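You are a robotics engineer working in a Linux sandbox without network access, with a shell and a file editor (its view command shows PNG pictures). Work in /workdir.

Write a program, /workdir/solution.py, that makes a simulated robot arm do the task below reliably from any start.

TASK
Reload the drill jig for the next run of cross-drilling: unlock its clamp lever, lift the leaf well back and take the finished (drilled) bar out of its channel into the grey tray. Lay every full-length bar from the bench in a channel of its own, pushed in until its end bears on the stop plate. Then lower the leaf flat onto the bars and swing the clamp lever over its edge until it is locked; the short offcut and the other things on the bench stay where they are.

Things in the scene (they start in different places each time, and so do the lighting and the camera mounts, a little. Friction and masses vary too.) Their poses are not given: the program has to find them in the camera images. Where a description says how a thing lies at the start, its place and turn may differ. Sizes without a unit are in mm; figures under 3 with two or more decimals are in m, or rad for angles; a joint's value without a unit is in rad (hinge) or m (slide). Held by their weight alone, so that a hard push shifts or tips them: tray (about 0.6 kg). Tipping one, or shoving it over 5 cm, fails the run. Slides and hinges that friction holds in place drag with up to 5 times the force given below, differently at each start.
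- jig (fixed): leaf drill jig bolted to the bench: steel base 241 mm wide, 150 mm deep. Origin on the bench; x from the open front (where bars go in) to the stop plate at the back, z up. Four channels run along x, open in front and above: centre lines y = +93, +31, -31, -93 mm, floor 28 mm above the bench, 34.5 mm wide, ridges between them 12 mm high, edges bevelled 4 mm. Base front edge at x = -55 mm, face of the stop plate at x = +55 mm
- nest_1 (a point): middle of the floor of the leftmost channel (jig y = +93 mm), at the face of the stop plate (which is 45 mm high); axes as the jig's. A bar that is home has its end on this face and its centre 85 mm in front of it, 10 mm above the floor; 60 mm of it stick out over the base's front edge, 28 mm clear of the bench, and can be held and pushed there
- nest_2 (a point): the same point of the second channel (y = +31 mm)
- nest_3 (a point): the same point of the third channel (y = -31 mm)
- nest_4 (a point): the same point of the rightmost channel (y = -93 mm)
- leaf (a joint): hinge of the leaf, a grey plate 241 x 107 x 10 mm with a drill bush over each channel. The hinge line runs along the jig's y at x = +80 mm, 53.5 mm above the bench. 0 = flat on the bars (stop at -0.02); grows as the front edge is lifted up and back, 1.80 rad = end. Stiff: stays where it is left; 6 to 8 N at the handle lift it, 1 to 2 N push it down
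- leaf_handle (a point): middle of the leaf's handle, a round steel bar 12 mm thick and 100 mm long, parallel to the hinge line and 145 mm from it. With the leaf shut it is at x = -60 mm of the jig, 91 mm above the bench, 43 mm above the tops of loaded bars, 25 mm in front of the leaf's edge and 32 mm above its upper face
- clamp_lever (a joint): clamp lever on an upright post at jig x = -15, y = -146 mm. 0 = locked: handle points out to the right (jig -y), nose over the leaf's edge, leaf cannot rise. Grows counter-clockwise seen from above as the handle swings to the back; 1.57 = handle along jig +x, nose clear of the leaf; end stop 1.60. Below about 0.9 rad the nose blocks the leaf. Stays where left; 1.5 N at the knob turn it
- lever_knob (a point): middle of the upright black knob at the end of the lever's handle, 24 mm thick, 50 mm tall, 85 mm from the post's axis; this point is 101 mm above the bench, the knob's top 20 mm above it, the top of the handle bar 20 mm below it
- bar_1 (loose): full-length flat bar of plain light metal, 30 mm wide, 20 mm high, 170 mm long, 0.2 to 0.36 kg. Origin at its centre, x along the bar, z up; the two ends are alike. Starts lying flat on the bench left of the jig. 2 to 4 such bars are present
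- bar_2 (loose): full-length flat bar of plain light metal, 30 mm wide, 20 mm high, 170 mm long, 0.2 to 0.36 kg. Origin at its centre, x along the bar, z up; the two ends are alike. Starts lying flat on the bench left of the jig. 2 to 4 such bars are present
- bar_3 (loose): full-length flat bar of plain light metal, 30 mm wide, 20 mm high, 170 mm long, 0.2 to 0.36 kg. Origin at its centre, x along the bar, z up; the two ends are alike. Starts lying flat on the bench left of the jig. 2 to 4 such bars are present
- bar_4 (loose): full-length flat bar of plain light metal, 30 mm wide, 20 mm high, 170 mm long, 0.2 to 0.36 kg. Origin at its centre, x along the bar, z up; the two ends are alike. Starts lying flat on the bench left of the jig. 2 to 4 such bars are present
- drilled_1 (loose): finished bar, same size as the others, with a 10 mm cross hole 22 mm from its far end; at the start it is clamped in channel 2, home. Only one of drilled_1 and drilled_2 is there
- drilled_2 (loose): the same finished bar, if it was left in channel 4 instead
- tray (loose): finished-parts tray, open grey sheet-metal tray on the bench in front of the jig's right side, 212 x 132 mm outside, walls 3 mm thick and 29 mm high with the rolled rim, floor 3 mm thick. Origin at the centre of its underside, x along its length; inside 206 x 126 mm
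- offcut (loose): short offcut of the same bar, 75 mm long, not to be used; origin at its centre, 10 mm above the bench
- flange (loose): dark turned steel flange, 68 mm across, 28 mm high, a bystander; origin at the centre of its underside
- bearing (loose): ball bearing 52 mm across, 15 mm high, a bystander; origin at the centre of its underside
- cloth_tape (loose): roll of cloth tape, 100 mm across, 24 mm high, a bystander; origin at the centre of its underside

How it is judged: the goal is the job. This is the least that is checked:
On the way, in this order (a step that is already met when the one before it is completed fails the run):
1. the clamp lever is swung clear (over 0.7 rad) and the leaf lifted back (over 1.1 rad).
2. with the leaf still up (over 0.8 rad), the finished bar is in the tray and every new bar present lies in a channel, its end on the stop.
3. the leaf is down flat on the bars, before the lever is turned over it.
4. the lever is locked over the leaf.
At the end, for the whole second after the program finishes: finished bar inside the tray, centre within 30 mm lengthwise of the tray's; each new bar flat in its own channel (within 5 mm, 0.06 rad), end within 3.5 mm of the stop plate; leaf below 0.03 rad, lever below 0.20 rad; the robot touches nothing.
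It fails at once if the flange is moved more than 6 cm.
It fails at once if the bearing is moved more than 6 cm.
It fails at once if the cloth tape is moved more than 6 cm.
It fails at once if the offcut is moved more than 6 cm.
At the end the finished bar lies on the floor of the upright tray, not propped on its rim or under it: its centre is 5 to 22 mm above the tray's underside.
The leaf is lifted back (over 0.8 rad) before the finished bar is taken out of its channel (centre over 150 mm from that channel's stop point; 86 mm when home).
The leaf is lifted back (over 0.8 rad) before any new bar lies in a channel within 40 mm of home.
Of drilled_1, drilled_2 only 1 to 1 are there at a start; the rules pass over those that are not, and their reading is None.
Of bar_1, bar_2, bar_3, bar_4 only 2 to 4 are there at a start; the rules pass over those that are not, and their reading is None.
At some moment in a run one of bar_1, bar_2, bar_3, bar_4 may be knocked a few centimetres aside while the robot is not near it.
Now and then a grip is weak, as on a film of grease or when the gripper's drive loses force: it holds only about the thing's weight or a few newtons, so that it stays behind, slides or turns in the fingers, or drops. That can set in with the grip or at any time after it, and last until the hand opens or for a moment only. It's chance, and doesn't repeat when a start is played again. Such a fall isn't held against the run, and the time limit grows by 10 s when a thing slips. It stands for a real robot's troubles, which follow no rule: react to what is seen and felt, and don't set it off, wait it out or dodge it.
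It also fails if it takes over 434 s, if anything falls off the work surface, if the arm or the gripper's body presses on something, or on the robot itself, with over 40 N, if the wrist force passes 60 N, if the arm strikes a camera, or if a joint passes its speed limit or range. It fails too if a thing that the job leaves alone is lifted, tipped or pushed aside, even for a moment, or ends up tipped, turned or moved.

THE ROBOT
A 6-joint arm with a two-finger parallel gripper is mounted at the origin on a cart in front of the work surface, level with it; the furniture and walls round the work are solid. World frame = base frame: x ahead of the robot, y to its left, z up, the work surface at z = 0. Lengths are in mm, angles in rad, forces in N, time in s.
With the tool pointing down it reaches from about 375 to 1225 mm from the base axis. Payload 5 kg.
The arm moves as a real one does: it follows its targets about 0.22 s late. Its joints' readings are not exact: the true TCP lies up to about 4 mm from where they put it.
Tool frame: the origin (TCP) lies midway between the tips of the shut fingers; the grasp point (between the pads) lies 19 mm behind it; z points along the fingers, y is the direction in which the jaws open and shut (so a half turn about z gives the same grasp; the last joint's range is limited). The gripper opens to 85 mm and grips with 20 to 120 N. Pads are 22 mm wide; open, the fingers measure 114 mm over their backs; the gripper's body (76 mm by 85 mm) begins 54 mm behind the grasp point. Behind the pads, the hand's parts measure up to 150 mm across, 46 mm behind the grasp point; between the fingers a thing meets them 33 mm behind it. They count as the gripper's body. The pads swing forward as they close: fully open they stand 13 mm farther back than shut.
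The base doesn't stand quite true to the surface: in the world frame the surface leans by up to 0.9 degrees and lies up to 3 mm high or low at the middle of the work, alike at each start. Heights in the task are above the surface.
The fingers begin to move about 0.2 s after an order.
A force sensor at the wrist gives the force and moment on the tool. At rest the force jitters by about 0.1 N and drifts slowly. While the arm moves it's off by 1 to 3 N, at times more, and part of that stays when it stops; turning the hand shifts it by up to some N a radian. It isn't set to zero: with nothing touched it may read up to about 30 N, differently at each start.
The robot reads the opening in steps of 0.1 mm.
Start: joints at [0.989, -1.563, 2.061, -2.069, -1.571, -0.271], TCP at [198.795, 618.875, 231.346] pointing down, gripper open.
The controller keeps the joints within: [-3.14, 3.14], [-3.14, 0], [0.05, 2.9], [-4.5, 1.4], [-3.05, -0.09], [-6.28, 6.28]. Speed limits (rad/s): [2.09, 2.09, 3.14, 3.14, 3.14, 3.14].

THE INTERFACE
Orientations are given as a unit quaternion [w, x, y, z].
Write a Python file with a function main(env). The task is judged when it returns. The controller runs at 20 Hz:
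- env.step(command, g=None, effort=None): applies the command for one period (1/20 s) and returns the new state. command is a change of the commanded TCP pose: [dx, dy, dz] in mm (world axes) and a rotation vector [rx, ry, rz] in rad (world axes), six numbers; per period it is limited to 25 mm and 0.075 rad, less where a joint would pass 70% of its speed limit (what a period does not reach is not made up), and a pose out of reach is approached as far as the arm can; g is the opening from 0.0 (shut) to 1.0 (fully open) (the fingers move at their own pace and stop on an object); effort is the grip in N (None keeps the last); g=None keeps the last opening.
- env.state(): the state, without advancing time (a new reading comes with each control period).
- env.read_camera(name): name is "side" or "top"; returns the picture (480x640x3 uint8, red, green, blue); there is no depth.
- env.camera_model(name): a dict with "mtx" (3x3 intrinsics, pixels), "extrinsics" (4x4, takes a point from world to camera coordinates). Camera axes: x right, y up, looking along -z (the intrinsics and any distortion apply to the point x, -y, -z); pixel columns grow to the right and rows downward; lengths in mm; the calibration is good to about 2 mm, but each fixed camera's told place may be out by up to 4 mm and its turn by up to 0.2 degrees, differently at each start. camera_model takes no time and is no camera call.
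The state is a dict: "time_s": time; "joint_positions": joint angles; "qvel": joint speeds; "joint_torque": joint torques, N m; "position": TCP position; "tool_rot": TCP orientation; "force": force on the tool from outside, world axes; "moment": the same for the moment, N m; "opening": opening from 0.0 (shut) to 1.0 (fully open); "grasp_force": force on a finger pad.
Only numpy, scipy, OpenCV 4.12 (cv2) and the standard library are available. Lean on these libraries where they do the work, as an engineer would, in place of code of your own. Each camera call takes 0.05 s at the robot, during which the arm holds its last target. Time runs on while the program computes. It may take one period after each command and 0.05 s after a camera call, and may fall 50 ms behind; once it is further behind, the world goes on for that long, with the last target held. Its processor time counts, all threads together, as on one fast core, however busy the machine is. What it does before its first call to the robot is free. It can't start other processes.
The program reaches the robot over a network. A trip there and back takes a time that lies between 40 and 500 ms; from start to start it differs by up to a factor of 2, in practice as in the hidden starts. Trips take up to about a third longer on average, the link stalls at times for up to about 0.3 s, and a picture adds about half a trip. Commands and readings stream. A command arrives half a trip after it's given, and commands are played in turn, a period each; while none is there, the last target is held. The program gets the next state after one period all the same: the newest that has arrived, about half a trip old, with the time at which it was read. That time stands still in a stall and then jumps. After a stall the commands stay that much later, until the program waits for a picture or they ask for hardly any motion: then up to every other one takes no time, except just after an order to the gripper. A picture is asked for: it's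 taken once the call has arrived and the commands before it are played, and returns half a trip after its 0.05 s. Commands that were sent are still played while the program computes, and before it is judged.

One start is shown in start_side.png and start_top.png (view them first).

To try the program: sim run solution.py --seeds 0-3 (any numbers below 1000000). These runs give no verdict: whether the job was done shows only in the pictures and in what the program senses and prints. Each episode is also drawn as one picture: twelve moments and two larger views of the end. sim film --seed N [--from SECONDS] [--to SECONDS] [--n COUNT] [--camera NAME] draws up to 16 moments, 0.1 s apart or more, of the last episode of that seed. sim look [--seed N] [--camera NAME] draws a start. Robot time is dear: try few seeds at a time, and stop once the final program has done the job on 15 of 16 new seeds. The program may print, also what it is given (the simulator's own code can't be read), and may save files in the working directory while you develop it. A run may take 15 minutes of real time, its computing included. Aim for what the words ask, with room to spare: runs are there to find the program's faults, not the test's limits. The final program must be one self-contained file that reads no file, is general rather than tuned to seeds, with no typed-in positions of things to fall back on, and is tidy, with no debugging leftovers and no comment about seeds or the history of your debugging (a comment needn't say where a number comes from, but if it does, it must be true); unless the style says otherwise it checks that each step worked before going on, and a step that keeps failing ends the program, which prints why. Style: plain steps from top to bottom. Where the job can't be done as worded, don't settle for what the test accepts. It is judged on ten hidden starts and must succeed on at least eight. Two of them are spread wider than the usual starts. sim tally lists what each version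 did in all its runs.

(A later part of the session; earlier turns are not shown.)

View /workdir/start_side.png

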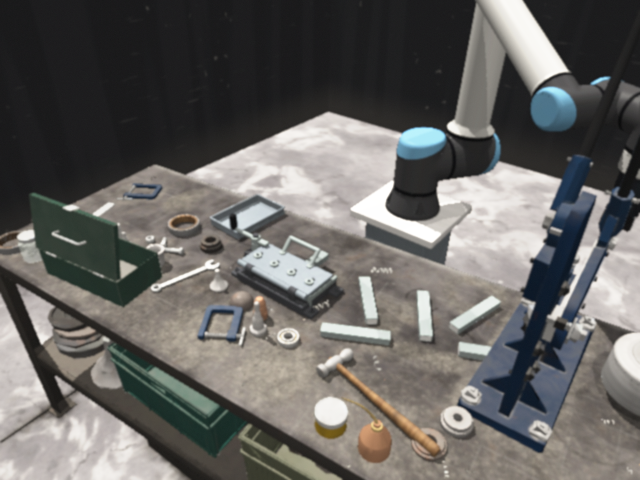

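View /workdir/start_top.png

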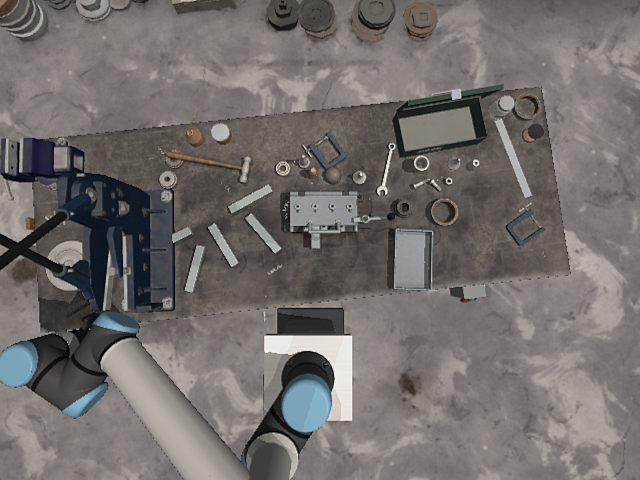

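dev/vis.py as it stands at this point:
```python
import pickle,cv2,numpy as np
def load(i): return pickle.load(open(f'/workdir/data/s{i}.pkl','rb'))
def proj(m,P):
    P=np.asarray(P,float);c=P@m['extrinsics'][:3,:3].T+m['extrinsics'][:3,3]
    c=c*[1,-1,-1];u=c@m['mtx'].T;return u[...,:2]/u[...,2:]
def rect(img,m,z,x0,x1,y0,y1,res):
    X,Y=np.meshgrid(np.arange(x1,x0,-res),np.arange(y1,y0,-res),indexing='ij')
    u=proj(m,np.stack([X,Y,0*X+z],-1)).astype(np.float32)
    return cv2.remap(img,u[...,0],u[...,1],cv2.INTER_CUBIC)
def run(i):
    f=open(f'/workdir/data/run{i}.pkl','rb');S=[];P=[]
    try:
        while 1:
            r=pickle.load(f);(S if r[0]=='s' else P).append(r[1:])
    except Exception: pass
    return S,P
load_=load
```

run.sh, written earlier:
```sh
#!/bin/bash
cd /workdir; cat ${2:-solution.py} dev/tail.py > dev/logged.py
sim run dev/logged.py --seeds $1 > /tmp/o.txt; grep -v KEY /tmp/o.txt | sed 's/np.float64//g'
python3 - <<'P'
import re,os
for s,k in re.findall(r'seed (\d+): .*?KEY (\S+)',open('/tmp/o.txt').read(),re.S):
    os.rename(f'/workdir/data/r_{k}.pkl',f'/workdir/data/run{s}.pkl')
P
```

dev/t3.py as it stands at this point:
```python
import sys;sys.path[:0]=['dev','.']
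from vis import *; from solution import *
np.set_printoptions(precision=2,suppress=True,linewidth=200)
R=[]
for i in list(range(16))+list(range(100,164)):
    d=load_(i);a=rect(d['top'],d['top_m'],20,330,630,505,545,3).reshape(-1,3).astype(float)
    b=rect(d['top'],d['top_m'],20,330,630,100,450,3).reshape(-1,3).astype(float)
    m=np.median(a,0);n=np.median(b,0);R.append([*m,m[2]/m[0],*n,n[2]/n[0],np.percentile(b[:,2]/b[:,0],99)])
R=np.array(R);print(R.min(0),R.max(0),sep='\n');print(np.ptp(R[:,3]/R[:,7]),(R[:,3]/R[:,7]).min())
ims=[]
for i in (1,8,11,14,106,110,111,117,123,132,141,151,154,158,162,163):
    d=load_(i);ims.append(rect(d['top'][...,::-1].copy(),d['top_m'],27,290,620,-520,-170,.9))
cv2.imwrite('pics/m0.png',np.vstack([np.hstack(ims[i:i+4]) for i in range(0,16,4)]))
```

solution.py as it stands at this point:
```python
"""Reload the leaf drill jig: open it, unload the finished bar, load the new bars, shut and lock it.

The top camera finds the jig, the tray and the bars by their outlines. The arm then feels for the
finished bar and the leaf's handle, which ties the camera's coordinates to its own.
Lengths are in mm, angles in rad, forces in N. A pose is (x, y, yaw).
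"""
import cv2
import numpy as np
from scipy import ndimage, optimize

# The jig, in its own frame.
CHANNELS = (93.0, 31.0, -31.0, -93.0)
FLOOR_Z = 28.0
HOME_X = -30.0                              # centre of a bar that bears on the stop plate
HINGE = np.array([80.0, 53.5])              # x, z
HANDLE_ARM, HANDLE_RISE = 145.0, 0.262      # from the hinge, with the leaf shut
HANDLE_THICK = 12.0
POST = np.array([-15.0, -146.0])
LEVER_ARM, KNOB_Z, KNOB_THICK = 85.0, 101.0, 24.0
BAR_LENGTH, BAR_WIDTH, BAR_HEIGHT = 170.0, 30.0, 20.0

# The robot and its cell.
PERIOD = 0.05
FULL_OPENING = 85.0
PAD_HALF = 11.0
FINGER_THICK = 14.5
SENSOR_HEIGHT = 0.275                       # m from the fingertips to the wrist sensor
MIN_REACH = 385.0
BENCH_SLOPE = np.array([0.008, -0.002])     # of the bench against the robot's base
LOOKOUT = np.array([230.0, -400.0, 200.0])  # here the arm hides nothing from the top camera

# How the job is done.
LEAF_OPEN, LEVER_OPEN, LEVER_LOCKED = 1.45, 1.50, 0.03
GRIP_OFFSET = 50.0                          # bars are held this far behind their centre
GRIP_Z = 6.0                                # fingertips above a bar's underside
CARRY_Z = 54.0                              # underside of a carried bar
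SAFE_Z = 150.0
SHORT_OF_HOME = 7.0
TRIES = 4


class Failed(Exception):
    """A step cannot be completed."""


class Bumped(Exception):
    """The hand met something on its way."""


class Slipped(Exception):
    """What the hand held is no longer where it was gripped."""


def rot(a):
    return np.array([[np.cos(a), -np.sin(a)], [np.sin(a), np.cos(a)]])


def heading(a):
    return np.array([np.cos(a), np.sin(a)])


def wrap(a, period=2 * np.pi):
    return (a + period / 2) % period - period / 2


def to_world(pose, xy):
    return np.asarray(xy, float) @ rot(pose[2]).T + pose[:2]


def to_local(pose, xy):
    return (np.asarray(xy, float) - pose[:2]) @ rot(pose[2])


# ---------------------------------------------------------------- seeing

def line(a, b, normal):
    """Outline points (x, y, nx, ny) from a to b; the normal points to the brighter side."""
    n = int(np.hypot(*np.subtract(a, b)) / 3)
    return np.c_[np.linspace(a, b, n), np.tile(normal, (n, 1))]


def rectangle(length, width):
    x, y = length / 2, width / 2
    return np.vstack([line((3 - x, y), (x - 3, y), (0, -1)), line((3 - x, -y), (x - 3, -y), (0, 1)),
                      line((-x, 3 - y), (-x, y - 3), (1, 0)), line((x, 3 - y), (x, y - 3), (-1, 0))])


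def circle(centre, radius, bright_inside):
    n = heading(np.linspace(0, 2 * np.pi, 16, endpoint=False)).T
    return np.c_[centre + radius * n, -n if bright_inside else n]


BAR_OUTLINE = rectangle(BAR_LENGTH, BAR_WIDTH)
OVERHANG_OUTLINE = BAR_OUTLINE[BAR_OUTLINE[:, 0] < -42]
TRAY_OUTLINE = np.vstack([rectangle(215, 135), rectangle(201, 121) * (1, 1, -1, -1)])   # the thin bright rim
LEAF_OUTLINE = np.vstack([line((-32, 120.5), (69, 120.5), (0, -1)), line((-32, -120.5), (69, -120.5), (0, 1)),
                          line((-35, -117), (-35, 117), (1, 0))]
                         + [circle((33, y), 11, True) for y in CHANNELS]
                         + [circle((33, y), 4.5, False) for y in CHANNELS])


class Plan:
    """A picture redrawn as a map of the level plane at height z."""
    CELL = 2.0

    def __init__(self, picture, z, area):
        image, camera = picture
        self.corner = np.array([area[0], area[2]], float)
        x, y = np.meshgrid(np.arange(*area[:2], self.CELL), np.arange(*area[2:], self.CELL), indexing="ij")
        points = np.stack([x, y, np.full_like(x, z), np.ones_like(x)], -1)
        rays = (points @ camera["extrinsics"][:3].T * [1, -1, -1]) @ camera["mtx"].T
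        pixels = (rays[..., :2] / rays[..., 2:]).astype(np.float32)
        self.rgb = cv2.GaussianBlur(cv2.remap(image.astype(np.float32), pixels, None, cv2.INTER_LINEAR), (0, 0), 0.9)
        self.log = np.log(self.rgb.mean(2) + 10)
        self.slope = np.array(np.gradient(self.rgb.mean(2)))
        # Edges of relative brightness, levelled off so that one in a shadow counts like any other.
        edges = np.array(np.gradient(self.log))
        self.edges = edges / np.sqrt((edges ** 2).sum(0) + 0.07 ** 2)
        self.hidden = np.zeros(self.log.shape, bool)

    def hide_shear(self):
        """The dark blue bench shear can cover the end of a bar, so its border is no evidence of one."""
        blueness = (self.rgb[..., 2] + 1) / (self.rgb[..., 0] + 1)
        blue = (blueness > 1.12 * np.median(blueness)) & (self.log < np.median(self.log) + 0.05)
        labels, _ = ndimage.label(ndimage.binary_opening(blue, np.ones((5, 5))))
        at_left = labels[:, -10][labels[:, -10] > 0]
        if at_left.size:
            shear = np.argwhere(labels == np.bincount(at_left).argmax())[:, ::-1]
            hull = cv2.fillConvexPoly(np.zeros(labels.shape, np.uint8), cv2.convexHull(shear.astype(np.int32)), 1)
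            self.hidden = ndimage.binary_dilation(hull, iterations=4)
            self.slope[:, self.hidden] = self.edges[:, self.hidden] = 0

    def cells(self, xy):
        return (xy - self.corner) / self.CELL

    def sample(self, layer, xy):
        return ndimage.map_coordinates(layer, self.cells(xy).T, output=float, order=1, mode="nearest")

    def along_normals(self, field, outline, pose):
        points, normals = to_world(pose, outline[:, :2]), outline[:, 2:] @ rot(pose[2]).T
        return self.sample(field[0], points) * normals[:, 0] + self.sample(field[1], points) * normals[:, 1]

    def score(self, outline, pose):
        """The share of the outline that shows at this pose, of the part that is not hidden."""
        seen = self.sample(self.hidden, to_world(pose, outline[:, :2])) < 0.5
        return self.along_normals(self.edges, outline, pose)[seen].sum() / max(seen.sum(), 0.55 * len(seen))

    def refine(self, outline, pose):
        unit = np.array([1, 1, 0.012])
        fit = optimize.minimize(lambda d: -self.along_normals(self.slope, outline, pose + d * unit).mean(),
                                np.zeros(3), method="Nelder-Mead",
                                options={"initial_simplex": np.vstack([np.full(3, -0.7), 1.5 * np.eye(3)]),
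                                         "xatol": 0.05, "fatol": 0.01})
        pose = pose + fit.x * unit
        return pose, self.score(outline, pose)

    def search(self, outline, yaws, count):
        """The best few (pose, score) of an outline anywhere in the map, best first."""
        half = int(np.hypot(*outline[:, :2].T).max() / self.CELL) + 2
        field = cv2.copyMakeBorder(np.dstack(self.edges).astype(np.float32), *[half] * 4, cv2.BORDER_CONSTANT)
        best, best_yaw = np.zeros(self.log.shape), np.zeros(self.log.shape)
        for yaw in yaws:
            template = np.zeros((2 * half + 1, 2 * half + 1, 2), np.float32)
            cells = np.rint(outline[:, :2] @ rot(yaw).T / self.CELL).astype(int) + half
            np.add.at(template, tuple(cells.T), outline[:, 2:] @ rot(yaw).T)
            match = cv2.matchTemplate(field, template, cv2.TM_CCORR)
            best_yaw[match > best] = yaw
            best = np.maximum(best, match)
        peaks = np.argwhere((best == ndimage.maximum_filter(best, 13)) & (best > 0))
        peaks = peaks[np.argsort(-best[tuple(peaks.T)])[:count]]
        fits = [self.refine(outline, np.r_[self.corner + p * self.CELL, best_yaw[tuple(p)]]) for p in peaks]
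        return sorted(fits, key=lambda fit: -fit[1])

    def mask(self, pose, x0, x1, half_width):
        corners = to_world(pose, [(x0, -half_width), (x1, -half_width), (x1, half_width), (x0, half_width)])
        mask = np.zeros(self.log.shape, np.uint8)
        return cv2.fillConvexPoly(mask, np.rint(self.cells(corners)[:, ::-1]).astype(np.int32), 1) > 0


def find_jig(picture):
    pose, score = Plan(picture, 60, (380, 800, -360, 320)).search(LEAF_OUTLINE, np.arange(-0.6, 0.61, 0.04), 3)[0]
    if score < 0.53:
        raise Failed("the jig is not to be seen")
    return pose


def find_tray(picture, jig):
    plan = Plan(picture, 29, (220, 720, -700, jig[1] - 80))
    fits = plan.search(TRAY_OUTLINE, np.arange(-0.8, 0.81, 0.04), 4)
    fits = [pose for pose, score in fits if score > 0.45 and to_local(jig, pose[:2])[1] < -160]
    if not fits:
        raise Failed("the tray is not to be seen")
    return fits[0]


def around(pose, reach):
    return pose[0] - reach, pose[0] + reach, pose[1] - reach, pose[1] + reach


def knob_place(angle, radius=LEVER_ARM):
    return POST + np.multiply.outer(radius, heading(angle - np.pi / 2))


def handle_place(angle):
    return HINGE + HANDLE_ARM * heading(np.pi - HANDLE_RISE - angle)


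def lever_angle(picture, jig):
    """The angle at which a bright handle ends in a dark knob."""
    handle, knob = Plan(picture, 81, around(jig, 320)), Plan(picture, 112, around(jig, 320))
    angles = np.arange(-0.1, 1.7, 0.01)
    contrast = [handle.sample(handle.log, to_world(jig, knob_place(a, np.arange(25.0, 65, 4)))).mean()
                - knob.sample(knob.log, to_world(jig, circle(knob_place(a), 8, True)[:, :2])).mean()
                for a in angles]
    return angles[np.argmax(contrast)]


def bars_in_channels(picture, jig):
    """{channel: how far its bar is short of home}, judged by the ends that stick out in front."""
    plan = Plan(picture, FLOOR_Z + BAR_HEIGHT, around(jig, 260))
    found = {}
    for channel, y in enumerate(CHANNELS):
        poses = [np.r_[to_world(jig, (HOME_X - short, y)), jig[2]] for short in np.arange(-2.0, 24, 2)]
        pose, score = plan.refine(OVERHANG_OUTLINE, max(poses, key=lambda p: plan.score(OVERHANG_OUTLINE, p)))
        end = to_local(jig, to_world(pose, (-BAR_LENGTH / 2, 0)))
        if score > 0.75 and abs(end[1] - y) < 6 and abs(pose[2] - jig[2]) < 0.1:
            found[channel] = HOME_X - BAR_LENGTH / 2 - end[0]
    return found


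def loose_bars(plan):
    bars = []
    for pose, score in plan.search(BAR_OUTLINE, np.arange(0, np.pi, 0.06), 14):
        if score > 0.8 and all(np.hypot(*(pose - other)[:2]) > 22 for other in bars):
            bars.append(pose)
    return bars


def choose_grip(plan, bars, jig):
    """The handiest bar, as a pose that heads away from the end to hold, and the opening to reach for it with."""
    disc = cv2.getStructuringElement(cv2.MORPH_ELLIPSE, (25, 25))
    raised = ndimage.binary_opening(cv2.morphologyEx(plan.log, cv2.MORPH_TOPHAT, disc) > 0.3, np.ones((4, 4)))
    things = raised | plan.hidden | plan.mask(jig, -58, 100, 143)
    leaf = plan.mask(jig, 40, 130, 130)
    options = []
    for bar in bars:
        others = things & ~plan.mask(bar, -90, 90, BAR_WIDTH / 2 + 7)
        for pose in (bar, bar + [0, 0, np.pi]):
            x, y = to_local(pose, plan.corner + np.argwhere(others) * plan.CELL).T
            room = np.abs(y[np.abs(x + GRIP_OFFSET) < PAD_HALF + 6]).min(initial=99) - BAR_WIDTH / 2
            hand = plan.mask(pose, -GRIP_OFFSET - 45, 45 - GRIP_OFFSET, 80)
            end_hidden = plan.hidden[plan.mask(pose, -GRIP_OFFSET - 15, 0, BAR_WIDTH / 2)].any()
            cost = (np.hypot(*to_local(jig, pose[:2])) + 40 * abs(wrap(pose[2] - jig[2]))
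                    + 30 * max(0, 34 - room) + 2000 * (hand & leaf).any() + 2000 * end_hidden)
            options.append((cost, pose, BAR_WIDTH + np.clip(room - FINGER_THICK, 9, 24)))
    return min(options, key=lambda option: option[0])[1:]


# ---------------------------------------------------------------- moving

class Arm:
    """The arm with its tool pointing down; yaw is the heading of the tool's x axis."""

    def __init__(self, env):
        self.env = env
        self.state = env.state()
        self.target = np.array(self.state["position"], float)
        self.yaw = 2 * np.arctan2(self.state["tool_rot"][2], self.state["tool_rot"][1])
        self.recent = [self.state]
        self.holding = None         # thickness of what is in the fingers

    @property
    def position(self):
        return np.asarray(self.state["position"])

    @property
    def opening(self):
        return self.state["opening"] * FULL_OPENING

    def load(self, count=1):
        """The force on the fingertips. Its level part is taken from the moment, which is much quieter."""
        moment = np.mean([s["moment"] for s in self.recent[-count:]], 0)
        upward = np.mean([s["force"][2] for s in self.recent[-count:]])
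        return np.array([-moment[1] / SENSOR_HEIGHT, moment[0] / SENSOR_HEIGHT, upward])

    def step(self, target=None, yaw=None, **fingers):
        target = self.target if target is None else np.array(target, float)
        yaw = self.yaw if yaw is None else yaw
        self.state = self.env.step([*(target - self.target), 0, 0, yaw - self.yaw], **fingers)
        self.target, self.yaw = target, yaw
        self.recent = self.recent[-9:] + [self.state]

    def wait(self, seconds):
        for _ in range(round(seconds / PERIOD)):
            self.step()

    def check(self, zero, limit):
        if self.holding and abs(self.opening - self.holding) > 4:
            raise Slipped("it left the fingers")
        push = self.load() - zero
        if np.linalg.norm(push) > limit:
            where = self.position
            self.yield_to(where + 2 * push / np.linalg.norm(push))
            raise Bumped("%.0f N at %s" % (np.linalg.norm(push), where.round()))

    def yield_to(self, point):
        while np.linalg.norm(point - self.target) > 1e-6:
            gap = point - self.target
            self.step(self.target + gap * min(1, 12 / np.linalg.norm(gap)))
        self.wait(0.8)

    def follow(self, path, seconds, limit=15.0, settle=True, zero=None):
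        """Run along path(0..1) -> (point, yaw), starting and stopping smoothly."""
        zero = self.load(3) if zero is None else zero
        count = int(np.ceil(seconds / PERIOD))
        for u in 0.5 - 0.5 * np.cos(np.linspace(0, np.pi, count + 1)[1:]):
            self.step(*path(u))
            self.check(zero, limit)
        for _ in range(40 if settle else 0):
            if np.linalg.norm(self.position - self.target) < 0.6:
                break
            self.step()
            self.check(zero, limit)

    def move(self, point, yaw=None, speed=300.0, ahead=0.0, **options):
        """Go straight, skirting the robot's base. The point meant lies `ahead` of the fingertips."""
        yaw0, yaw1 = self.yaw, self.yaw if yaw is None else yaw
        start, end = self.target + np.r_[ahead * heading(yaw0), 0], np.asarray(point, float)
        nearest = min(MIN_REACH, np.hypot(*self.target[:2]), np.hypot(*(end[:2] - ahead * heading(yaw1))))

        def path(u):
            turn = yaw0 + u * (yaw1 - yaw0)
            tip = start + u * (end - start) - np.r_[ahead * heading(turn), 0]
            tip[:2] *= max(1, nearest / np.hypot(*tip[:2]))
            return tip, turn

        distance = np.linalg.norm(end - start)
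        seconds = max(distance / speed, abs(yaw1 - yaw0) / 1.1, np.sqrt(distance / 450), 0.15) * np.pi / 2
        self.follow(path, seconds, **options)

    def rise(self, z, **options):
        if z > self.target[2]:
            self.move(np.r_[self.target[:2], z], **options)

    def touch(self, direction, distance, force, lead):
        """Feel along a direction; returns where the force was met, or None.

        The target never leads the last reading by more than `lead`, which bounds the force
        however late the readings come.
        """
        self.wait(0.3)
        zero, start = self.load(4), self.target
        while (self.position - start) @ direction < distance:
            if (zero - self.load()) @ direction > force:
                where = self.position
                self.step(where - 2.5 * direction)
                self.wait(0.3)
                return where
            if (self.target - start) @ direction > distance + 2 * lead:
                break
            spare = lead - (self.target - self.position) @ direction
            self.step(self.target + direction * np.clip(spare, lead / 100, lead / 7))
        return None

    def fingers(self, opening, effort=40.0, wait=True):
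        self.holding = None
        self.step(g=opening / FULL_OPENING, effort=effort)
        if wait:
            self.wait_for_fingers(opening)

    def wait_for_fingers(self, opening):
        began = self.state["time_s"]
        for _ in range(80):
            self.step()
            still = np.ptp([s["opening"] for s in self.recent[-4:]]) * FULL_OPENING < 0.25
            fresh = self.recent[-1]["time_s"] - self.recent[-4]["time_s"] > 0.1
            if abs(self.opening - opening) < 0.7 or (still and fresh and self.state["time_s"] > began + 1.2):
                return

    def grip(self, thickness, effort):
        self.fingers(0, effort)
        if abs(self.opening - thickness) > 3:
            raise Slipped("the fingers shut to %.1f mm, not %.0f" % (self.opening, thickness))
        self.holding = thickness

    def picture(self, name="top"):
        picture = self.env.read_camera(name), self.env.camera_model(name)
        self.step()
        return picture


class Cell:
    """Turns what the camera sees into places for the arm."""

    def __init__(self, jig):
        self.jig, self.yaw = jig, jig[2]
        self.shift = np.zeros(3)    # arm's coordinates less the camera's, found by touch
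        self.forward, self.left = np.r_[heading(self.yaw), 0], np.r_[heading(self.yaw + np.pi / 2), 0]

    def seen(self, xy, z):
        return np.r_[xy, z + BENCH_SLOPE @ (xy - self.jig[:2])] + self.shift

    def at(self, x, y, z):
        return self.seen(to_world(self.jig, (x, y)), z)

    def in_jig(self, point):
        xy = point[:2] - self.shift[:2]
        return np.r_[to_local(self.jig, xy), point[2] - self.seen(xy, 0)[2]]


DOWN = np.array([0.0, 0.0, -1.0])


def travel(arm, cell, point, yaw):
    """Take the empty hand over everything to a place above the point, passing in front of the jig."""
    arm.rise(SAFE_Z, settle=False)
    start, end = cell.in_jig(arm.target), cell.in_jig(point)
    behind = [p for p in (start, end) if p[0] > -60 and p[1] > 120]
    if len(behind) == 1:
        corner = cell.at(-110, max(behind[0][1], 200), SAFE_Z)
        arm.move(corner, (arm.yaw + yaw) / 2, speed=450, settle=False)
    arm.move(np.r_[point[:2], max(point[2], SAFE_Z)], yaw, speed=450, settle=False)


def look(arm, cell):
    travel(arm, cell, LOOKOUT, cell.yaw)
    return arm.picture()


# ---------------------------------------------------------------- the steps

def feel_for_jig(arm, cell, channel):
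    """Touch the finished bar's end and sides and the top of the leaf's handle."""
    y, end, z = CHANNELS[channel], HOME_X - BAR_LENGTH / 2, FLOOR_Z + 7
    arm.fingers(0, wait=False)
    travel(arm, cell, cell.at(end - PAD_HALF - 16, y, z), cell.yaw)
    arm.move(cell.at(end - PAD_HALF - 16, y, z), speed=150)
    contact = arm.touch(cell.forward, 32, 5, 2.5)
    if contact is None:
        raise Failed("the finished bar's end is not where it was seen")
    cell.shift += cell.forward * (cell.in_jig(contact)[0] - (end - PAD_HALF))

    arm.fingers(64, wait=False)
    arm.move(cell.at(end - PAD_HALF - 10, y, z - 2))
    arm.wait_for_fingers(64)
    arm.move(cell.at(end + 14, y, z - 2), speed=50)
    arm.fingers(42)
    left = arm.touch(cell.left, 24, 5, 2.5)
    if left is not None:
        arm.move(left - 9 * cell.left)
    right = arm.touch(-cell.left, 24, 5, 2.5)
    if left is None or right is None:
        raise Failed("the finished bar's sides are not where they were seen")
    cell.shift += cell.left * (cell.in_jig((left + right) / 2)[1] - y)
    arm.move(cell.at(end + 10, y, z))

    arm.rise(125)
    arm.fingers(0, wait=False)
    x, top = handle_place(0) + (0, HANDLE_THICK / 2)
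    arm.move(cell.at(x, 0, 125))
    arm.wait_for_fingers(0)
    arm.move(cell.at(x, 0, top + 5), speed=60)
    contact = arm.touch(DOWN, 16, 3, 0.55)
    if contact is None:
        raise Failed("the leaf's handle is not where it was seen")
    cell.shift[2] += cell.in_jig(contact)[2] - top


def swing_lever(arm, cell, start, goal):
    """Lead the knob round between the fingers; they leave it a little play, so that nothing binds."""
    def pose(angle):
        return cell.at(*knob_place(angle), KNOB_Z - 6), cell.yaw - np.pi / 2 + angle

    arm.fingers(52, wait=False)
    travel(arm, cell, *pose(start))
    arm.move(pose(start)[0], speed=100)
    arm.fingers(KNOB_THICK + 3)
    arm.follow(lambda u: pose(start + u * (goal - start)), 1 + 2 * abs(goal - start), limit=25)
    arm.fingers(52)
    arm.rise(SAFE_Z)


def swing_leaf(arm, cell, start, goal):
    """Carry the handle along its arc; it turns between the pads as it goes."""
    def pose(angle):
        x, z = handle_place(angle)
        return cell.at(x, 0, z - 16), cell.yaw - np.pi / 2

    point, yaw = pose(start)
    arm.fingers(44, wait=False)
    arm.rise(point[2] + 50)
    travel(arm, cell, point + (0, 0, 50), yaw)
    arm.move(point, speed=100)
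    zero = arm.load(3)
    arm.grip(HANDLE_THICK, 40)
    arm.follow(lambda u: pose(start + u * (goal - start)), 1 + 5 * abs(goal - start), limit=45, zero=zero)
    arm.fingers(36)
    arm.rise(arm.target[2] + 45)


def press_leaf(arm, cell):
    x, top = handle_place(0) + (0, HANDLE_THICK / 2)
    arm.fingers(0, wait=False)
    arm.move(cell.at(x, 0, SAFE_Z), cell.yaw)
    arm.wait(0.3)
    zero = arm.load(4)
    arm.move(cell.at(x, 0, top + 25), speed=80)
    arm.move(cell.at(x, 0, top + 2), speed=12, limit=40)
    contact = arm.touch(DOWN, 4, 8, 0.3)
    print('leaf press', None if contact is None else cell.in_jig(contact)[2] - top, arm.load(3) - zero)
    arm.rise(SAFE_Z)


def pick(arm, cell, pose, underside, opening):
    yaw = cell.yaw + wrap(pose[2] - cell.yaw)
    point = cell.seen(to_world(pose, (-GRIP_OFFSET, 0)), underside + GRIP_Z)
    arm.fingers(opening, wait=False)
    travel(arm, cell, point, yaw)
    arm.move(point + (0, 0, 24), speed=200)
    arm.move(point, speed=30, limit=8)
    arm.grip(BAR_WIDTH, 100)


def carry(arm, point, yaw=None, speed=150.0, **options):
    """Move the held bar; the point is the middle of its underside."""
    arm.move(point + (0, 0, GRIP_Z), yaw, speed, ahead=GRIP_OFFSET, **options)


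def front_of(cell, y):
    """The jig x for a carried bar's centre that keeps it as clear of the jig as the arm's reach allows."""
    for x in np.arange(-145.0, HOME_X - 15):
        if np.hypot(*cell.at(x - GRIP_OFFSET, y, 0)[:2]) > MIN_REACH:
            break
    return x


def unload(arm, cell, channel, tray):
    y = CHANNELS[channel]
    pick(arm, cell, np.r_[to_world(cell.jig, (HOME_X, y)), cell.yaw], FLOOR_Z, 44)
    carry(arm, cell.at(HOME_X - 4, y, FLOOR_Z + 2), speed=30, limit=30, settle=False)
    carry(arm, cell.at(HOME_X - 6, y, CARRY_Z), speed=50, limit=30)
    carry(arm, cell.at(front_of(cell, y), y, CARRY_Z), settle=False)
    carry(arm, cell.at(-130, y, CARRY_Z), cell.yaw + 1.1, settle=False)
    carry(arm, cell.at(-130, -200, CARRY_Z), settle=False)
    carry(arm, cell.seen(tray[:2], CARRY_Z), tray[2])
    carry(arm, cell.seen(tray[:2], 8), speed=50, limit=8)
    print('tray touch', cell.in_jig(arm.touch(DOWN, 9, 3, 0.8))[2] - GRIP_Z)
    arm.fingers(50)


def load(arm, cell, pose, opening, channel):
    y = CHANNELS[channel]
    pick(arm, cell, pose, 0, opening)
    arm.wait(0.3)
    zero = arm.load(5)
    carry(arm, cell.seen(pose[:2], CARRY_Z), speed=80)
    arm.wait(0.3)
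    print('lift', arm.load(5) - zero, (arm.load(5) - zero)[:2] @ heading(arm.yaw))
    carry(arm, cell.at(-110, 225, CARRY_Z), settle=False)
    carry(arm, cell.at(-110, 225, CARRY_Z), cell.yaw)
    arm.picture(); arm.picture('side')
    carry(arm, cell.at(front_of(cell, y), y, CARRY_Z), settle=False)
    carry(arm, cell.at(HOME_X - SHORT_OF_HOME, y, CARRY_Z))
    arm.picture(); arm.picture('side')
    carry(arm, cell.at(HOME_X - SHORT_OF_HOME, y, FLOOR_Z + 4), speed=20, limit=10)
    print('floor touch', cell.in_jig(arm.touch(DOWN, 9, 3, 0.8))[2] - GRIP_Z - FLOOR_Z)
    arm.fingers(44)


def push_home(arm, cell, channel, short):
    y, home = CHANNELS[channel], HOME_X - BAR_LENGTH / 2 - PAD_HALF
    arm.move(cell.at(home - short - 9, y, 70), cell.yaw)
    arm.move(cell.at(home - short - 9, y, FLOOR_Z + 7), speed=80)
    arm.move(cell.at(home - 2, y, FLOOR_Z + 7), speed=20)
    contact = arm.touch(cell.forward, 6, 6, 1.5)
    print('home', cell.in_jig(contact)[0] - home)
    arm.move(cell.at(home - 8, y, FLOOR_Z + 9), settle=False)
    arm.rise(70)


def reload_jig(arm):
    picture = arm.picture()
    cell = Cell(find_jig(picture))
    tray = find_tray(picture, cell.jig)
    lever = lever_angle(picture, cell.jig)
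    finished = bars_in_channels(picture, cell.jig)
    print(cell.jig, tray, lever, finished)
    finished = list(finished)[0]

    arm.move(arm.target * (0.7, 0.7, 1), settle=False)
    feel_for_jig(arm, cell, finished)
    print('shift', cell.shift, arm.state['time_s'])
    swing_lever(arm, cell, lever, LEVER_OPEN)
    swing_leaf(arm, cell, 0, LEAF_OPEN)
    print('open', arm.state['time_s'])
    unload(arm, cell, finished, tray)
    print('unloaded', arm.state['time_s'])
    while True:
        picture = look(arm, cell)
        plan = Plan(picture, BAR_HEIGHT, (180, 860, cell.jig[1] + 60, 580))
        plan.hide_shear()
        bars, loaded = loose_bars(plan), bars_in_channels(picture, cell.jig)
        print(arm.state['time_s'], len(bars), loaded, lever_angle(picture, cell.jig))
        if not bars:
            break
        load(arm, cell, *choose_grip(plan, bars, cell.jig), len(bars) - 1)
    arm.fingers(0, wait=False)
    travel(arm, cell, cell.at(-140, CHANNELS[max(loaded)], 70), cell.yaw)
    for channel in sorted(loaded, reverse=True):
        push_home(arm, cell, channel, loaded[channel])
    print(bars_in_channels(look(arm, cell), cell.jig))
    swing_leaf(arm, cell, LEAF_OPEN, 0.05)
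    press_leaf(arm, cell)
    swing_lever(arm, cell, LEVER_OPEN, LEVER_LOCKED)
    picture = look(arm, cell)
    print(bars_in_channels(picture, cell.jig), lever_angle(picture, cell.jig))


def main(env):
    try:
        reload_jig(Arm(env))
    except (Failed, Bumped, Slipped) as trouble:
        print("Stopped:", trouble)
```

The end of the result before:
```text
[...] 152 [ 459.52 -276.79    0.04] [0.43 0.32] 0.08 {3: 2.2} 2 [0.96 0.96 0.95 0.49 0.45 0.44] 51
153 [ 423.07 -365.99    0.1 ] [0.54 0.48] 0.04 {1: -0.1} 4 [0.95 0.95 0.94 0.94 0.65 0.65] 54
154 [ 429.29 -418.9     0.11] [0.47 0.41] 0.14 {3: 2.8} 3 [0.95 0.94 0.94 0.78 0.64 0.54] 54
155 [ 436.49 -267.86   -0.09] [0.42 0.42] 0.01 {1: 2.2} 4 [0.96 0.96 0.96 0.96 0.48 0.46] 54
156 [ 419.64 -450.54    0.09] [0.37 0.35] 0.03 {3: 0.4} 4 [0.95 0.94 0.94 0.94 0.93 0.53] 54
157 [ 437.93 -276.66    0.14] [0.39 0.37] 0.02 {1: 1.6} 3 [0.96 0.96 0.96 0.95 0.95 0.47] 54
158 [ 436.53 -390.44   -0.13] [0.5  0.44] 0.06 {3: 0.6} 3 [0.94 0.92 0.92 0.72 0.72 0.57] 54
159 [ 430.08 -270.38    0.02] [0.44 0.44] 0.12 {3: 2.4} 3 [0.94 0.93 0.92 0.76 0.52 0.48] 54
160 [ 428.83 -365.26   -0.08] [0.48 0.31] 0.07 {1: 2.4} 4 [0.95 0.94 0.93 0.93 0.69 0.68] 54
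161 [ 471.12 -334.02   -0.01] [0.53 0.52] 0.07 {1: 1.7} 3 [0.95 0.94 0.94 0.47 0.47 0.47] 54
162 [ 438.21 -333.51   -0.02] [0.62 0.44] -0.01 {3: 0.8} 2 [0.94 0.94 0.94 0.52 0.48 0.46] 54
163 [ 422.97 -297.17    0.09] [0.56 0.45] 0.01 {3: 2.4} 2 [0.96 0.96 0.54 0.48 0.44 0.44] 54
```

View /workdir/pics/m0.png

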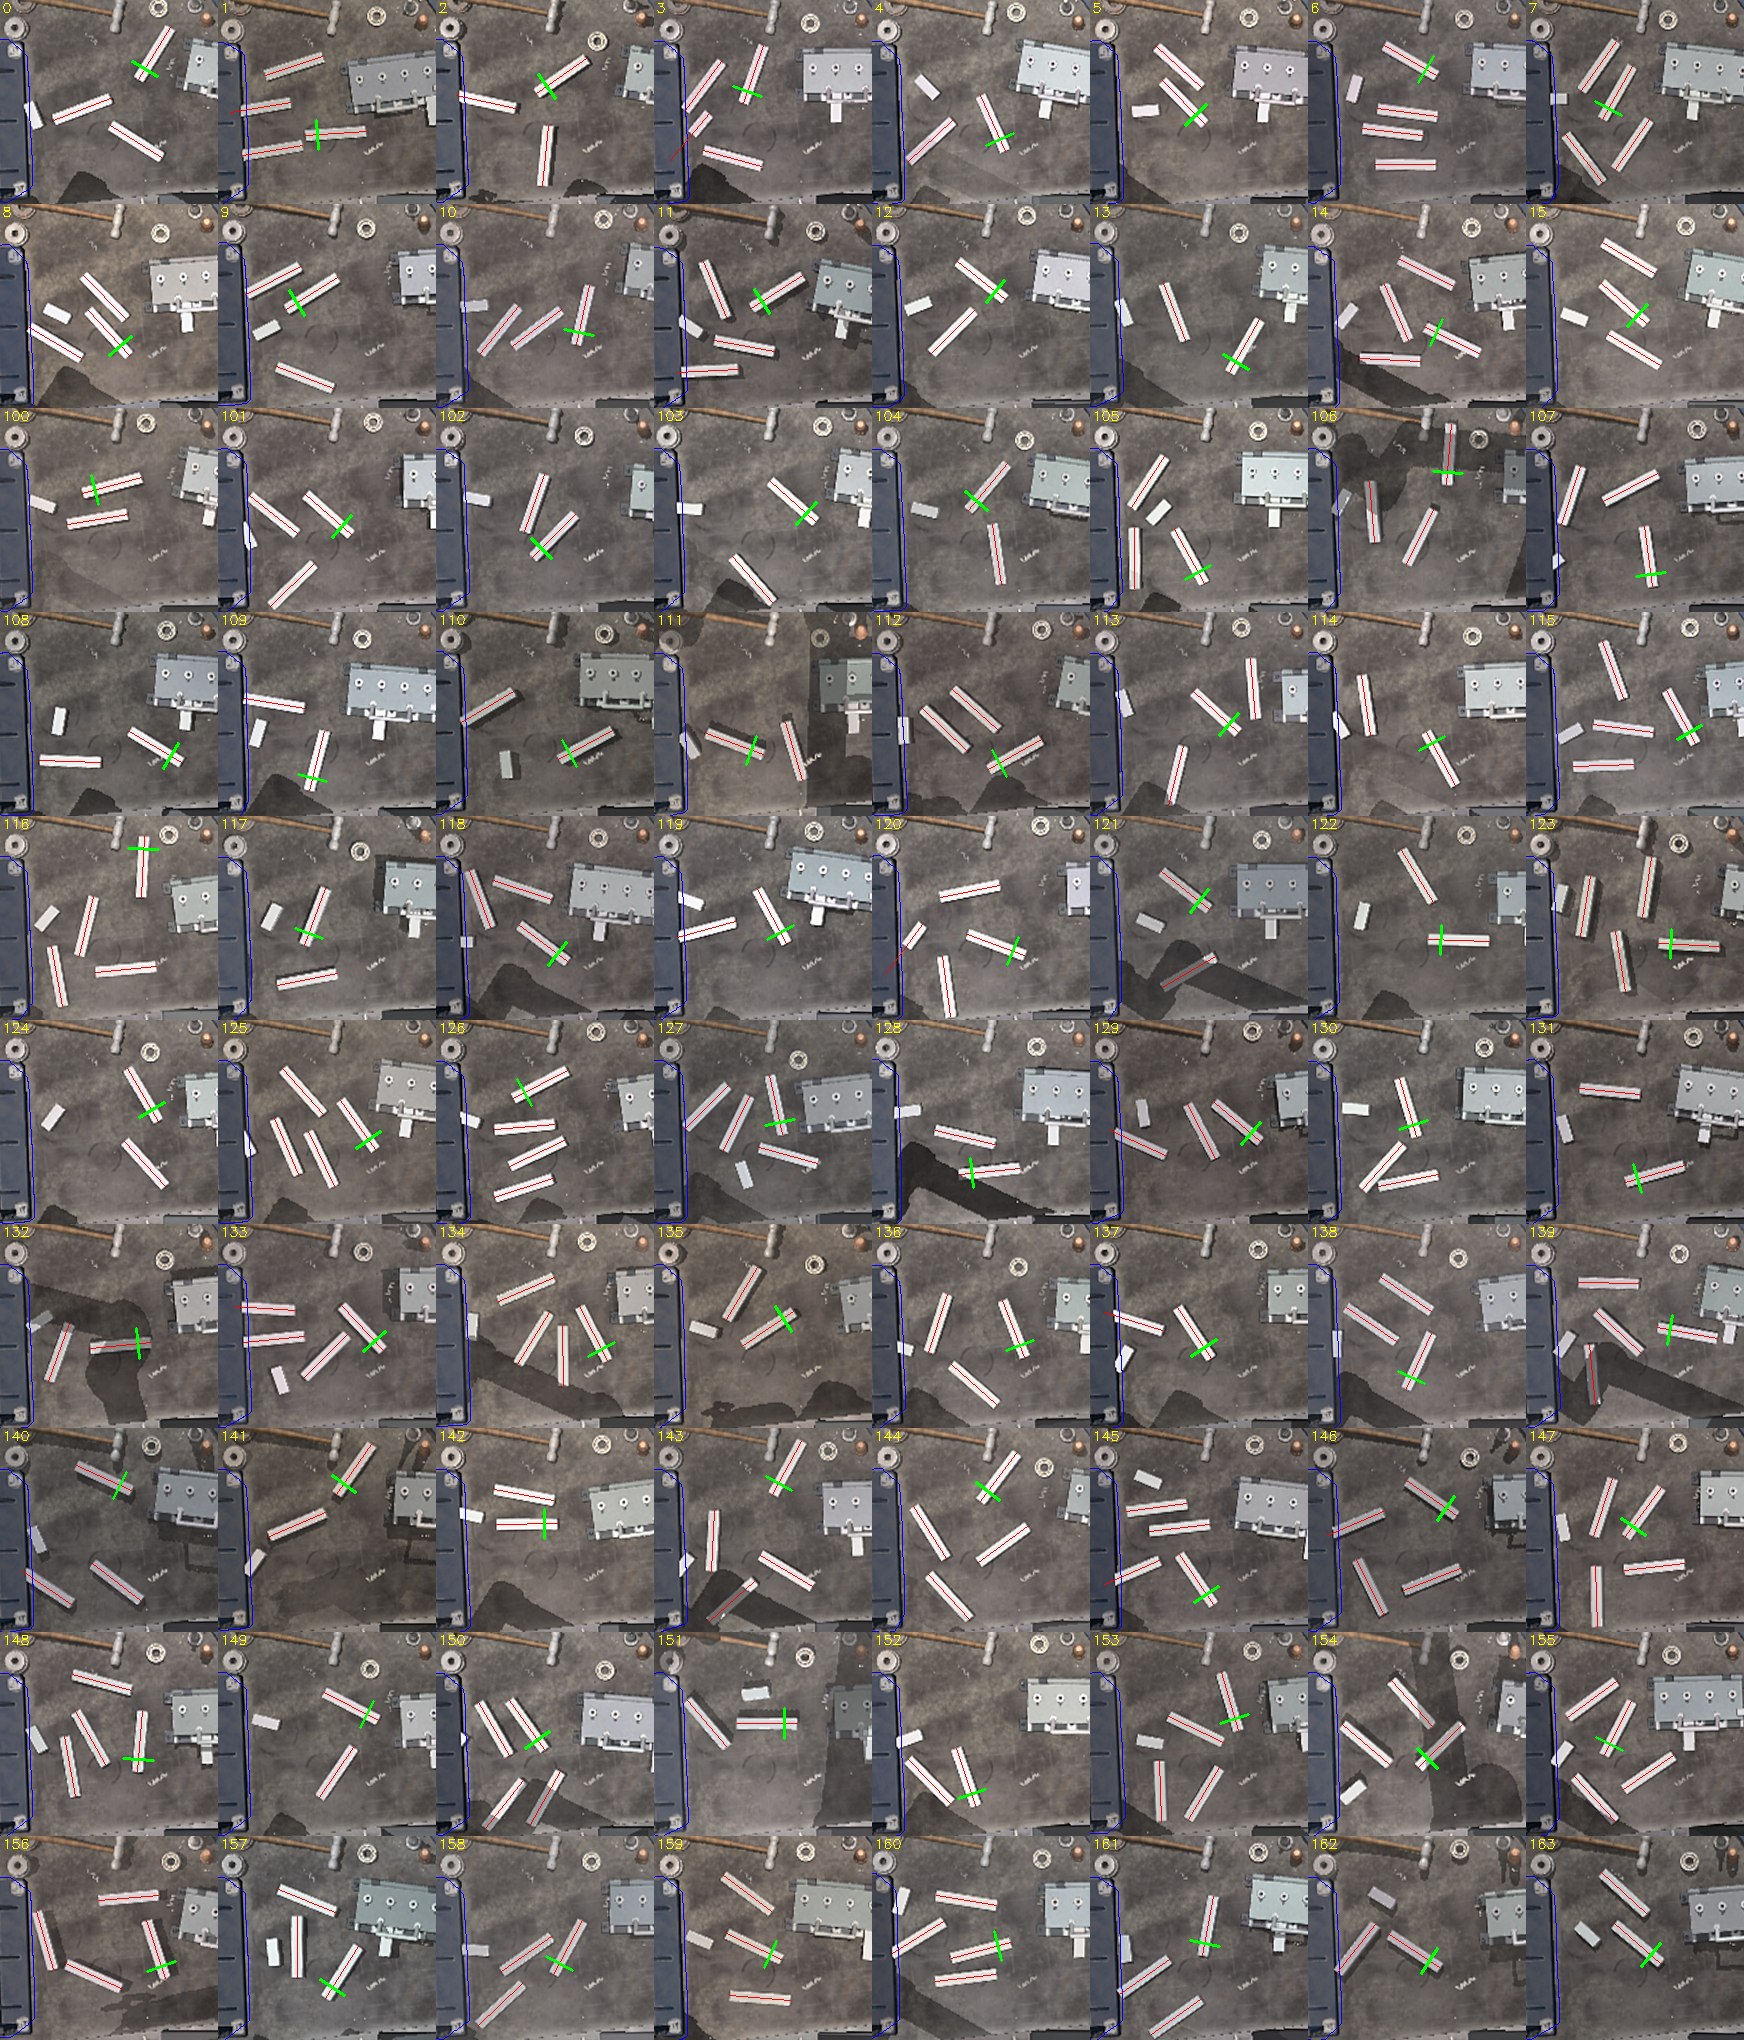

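```bash
cd /workdir; python3 - <<'E'
s=open('solution.py').read()
s=s.replace('''TRAY_OUTLINE = np.vstack([rectangle(215, 135), rectangle(201, 121) * (1, 1, -1, -1)])   # the thin bright rim''','''TRAY_OUTLINE = rectangle(212, 132)''')
s=s.replace('''    def __init__(self, picture, z, area):
''','''    def __init__(self, picture, z, area, by_tint=False):
''')
s=s.replace('''        self.log = np.log(self.rgb.mean(2) + 10)
        self.slope = np.array(np.gradient(self.rgb.mean(2)))
''','''        grey = self.rgb.mean(2)
        if by_tint:                 # bluish grey then counts as bright, in shadow too, and the brown bench as dark
            grey = 100 * cv2.GaussianBlur((self.rgb[..., 1:].mean(2) + 10) / (self.rgb[..., 0] + 10), (0, 0), 1) ** 6
        self.log = np.log(grey + 10)
        self.slope = np.array(np.gradient(grey))
''')
s=s.replace("(220, 720, -700, jig[1] - 80))","(220, 720, -700, jig[1] - 80), by_tint=True)").replace("plan = Plan(picture, 29,","plan = Plan(picture, 22,")
s=s.replace("0.55 * len(seen)","0.68 * len(seen)")
s=s.replace('''    bars = []
    for pose, score in plan.search(BAR_OUTLINE, np.arange(0, np.pi, 0.06), 14):
        if score > 0.8 and all(np.hypot(*(pose - other)[:2]) > 22 for other in bars):
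            bars.append(pose)
''','''    bars, taken = [], np.zeros(plan.log.shape, bool)
    for pose, score in plan.search(BAR_OUTLINE, np.arange(0, np.pi, 0.06), 16):
        body = plan.mask(pose, -80, 80, 10)
        if score > 0.78 and taken[body].mean() < 0.08:
            bars.append(pose)
            taken |= body
''')
open('solution.py','w').write(s)
E
cat > dev/t3.py <<'E'
import sys;sys.path[:0]=['dev','.']
from vis import *; from solution import *
np.set_printoptions(precision=2,suppress=True,linewidth=200)
ims=[];sc=[]
for i in list(range(16))+list(range(100,164)):
    d=load_(i);pic=d['top'],d['top_m'];j=find_jig(pic)
    f=Plan(pic,22,(220,720,-700,j[1]-80),by_tint=True).search(TRAY_OUTLINE,np.arange(-.8,.81,.04),3);sc.append([x[1] for x in f])
    im=rect(d['top'][...,::-1].copy(),d['top_m'],29,290,620,-520,-170,1.7)
    px=lambda xy:tuple(np.rint([(-170-xy[1])/1.7,(620-xy[0])/1.7]).astype(int).tolist())
    for c in to_world(f[0][0],[(106,66),(106,-66),(-106,66),(-106,-66)]): cv2.circle(im,px(c),2,(0,0,255),-1)
    p=Plan(pic,20,(180,860,j[1]+60,580));p.hide_shear()
    cv2.putText(im,'%d %.2f %.2f n=%d'%(i,*sc[-1][:2],len(loose_bars(p))),(2,12),0,.45,(0,255,255));ims.append(im)
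print(np.min(sc,0),np.max(sc,0))
cv2.imwrite('pics/m0.png',np.vstack([np.hstack(ims[i:i+10]) for i in range(0,80,10)]))
E
python3 dev/t3.py
```

View /workdir/pics/m0.png

```text
[0.37 0.16 0.15] [0.61 0.6  0.59]
```

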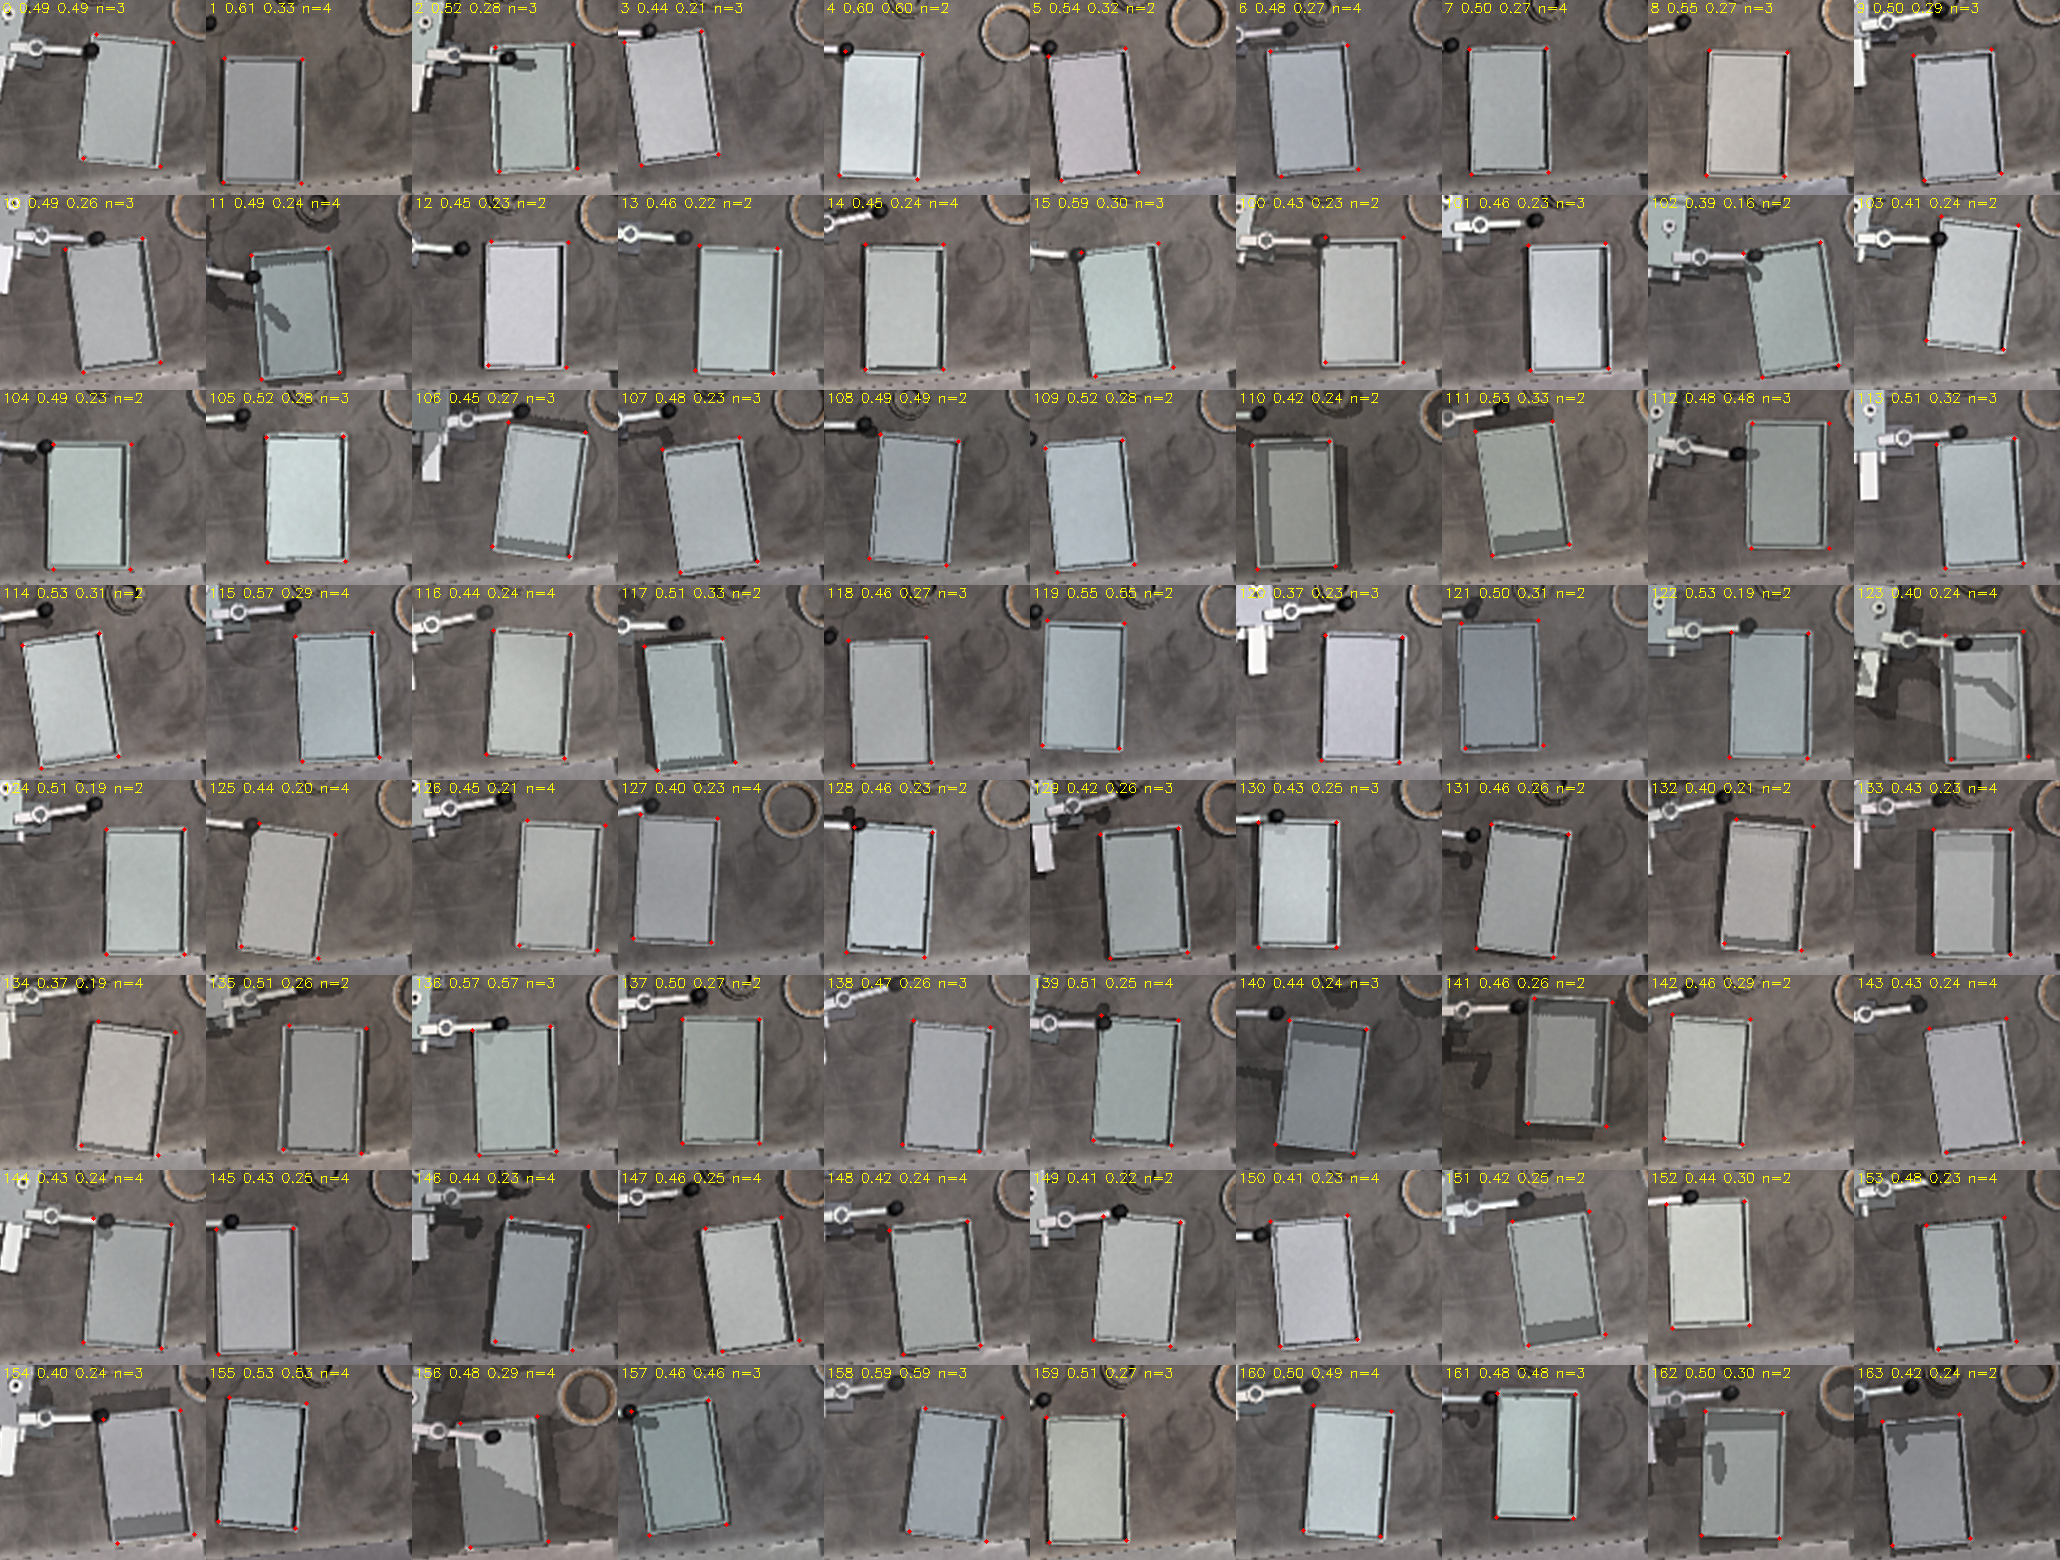

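```bash
cd /workdir; sed -i 's/if score > 0.45 and to_local/if score > 0.28 and to_local/' solution.py; time dev/run.sh 0-1
```

```text
seed 0: stopped at 49.71 s: the force at the wrist passed 60 N (49.71 s, 1.23 s of it while the program computed)
  peaks (forces smoothed over 0.04 s; joint_speed as a share of its limit): {'wrist_N': 60.76, 'joint_speed': 0.6}
  printed:
    [579.46 -82.32  -0.19] [ 450.24 -387.63   -0.11] 0.08999999999999989 {3: (1.1592715736987458)}
seed 1: ran (14.66 s, 1.37 s of it while the program computed)
  peaks (forces smoothed over 0.04 s; joint_speed as a share of its limit): {'wrist_N': 39.54, 'joint_speed': 0.58}
  printed:
    [554.31  63.     0.13] [ 415.26 -266.04   -0.01] 0.019999999999999934 {3: (1.3276659320821267)}
    Stopped: 35 N at [440. -46.  34.]
seed 0 drawn, picture: /workdir/pics/film_22_0.png
seed 1 drawn, picture: /workdir/pics/film_22_1.png
2 run

real	1m21.239s
user	0m0.068s
sys	0m0.000s
```

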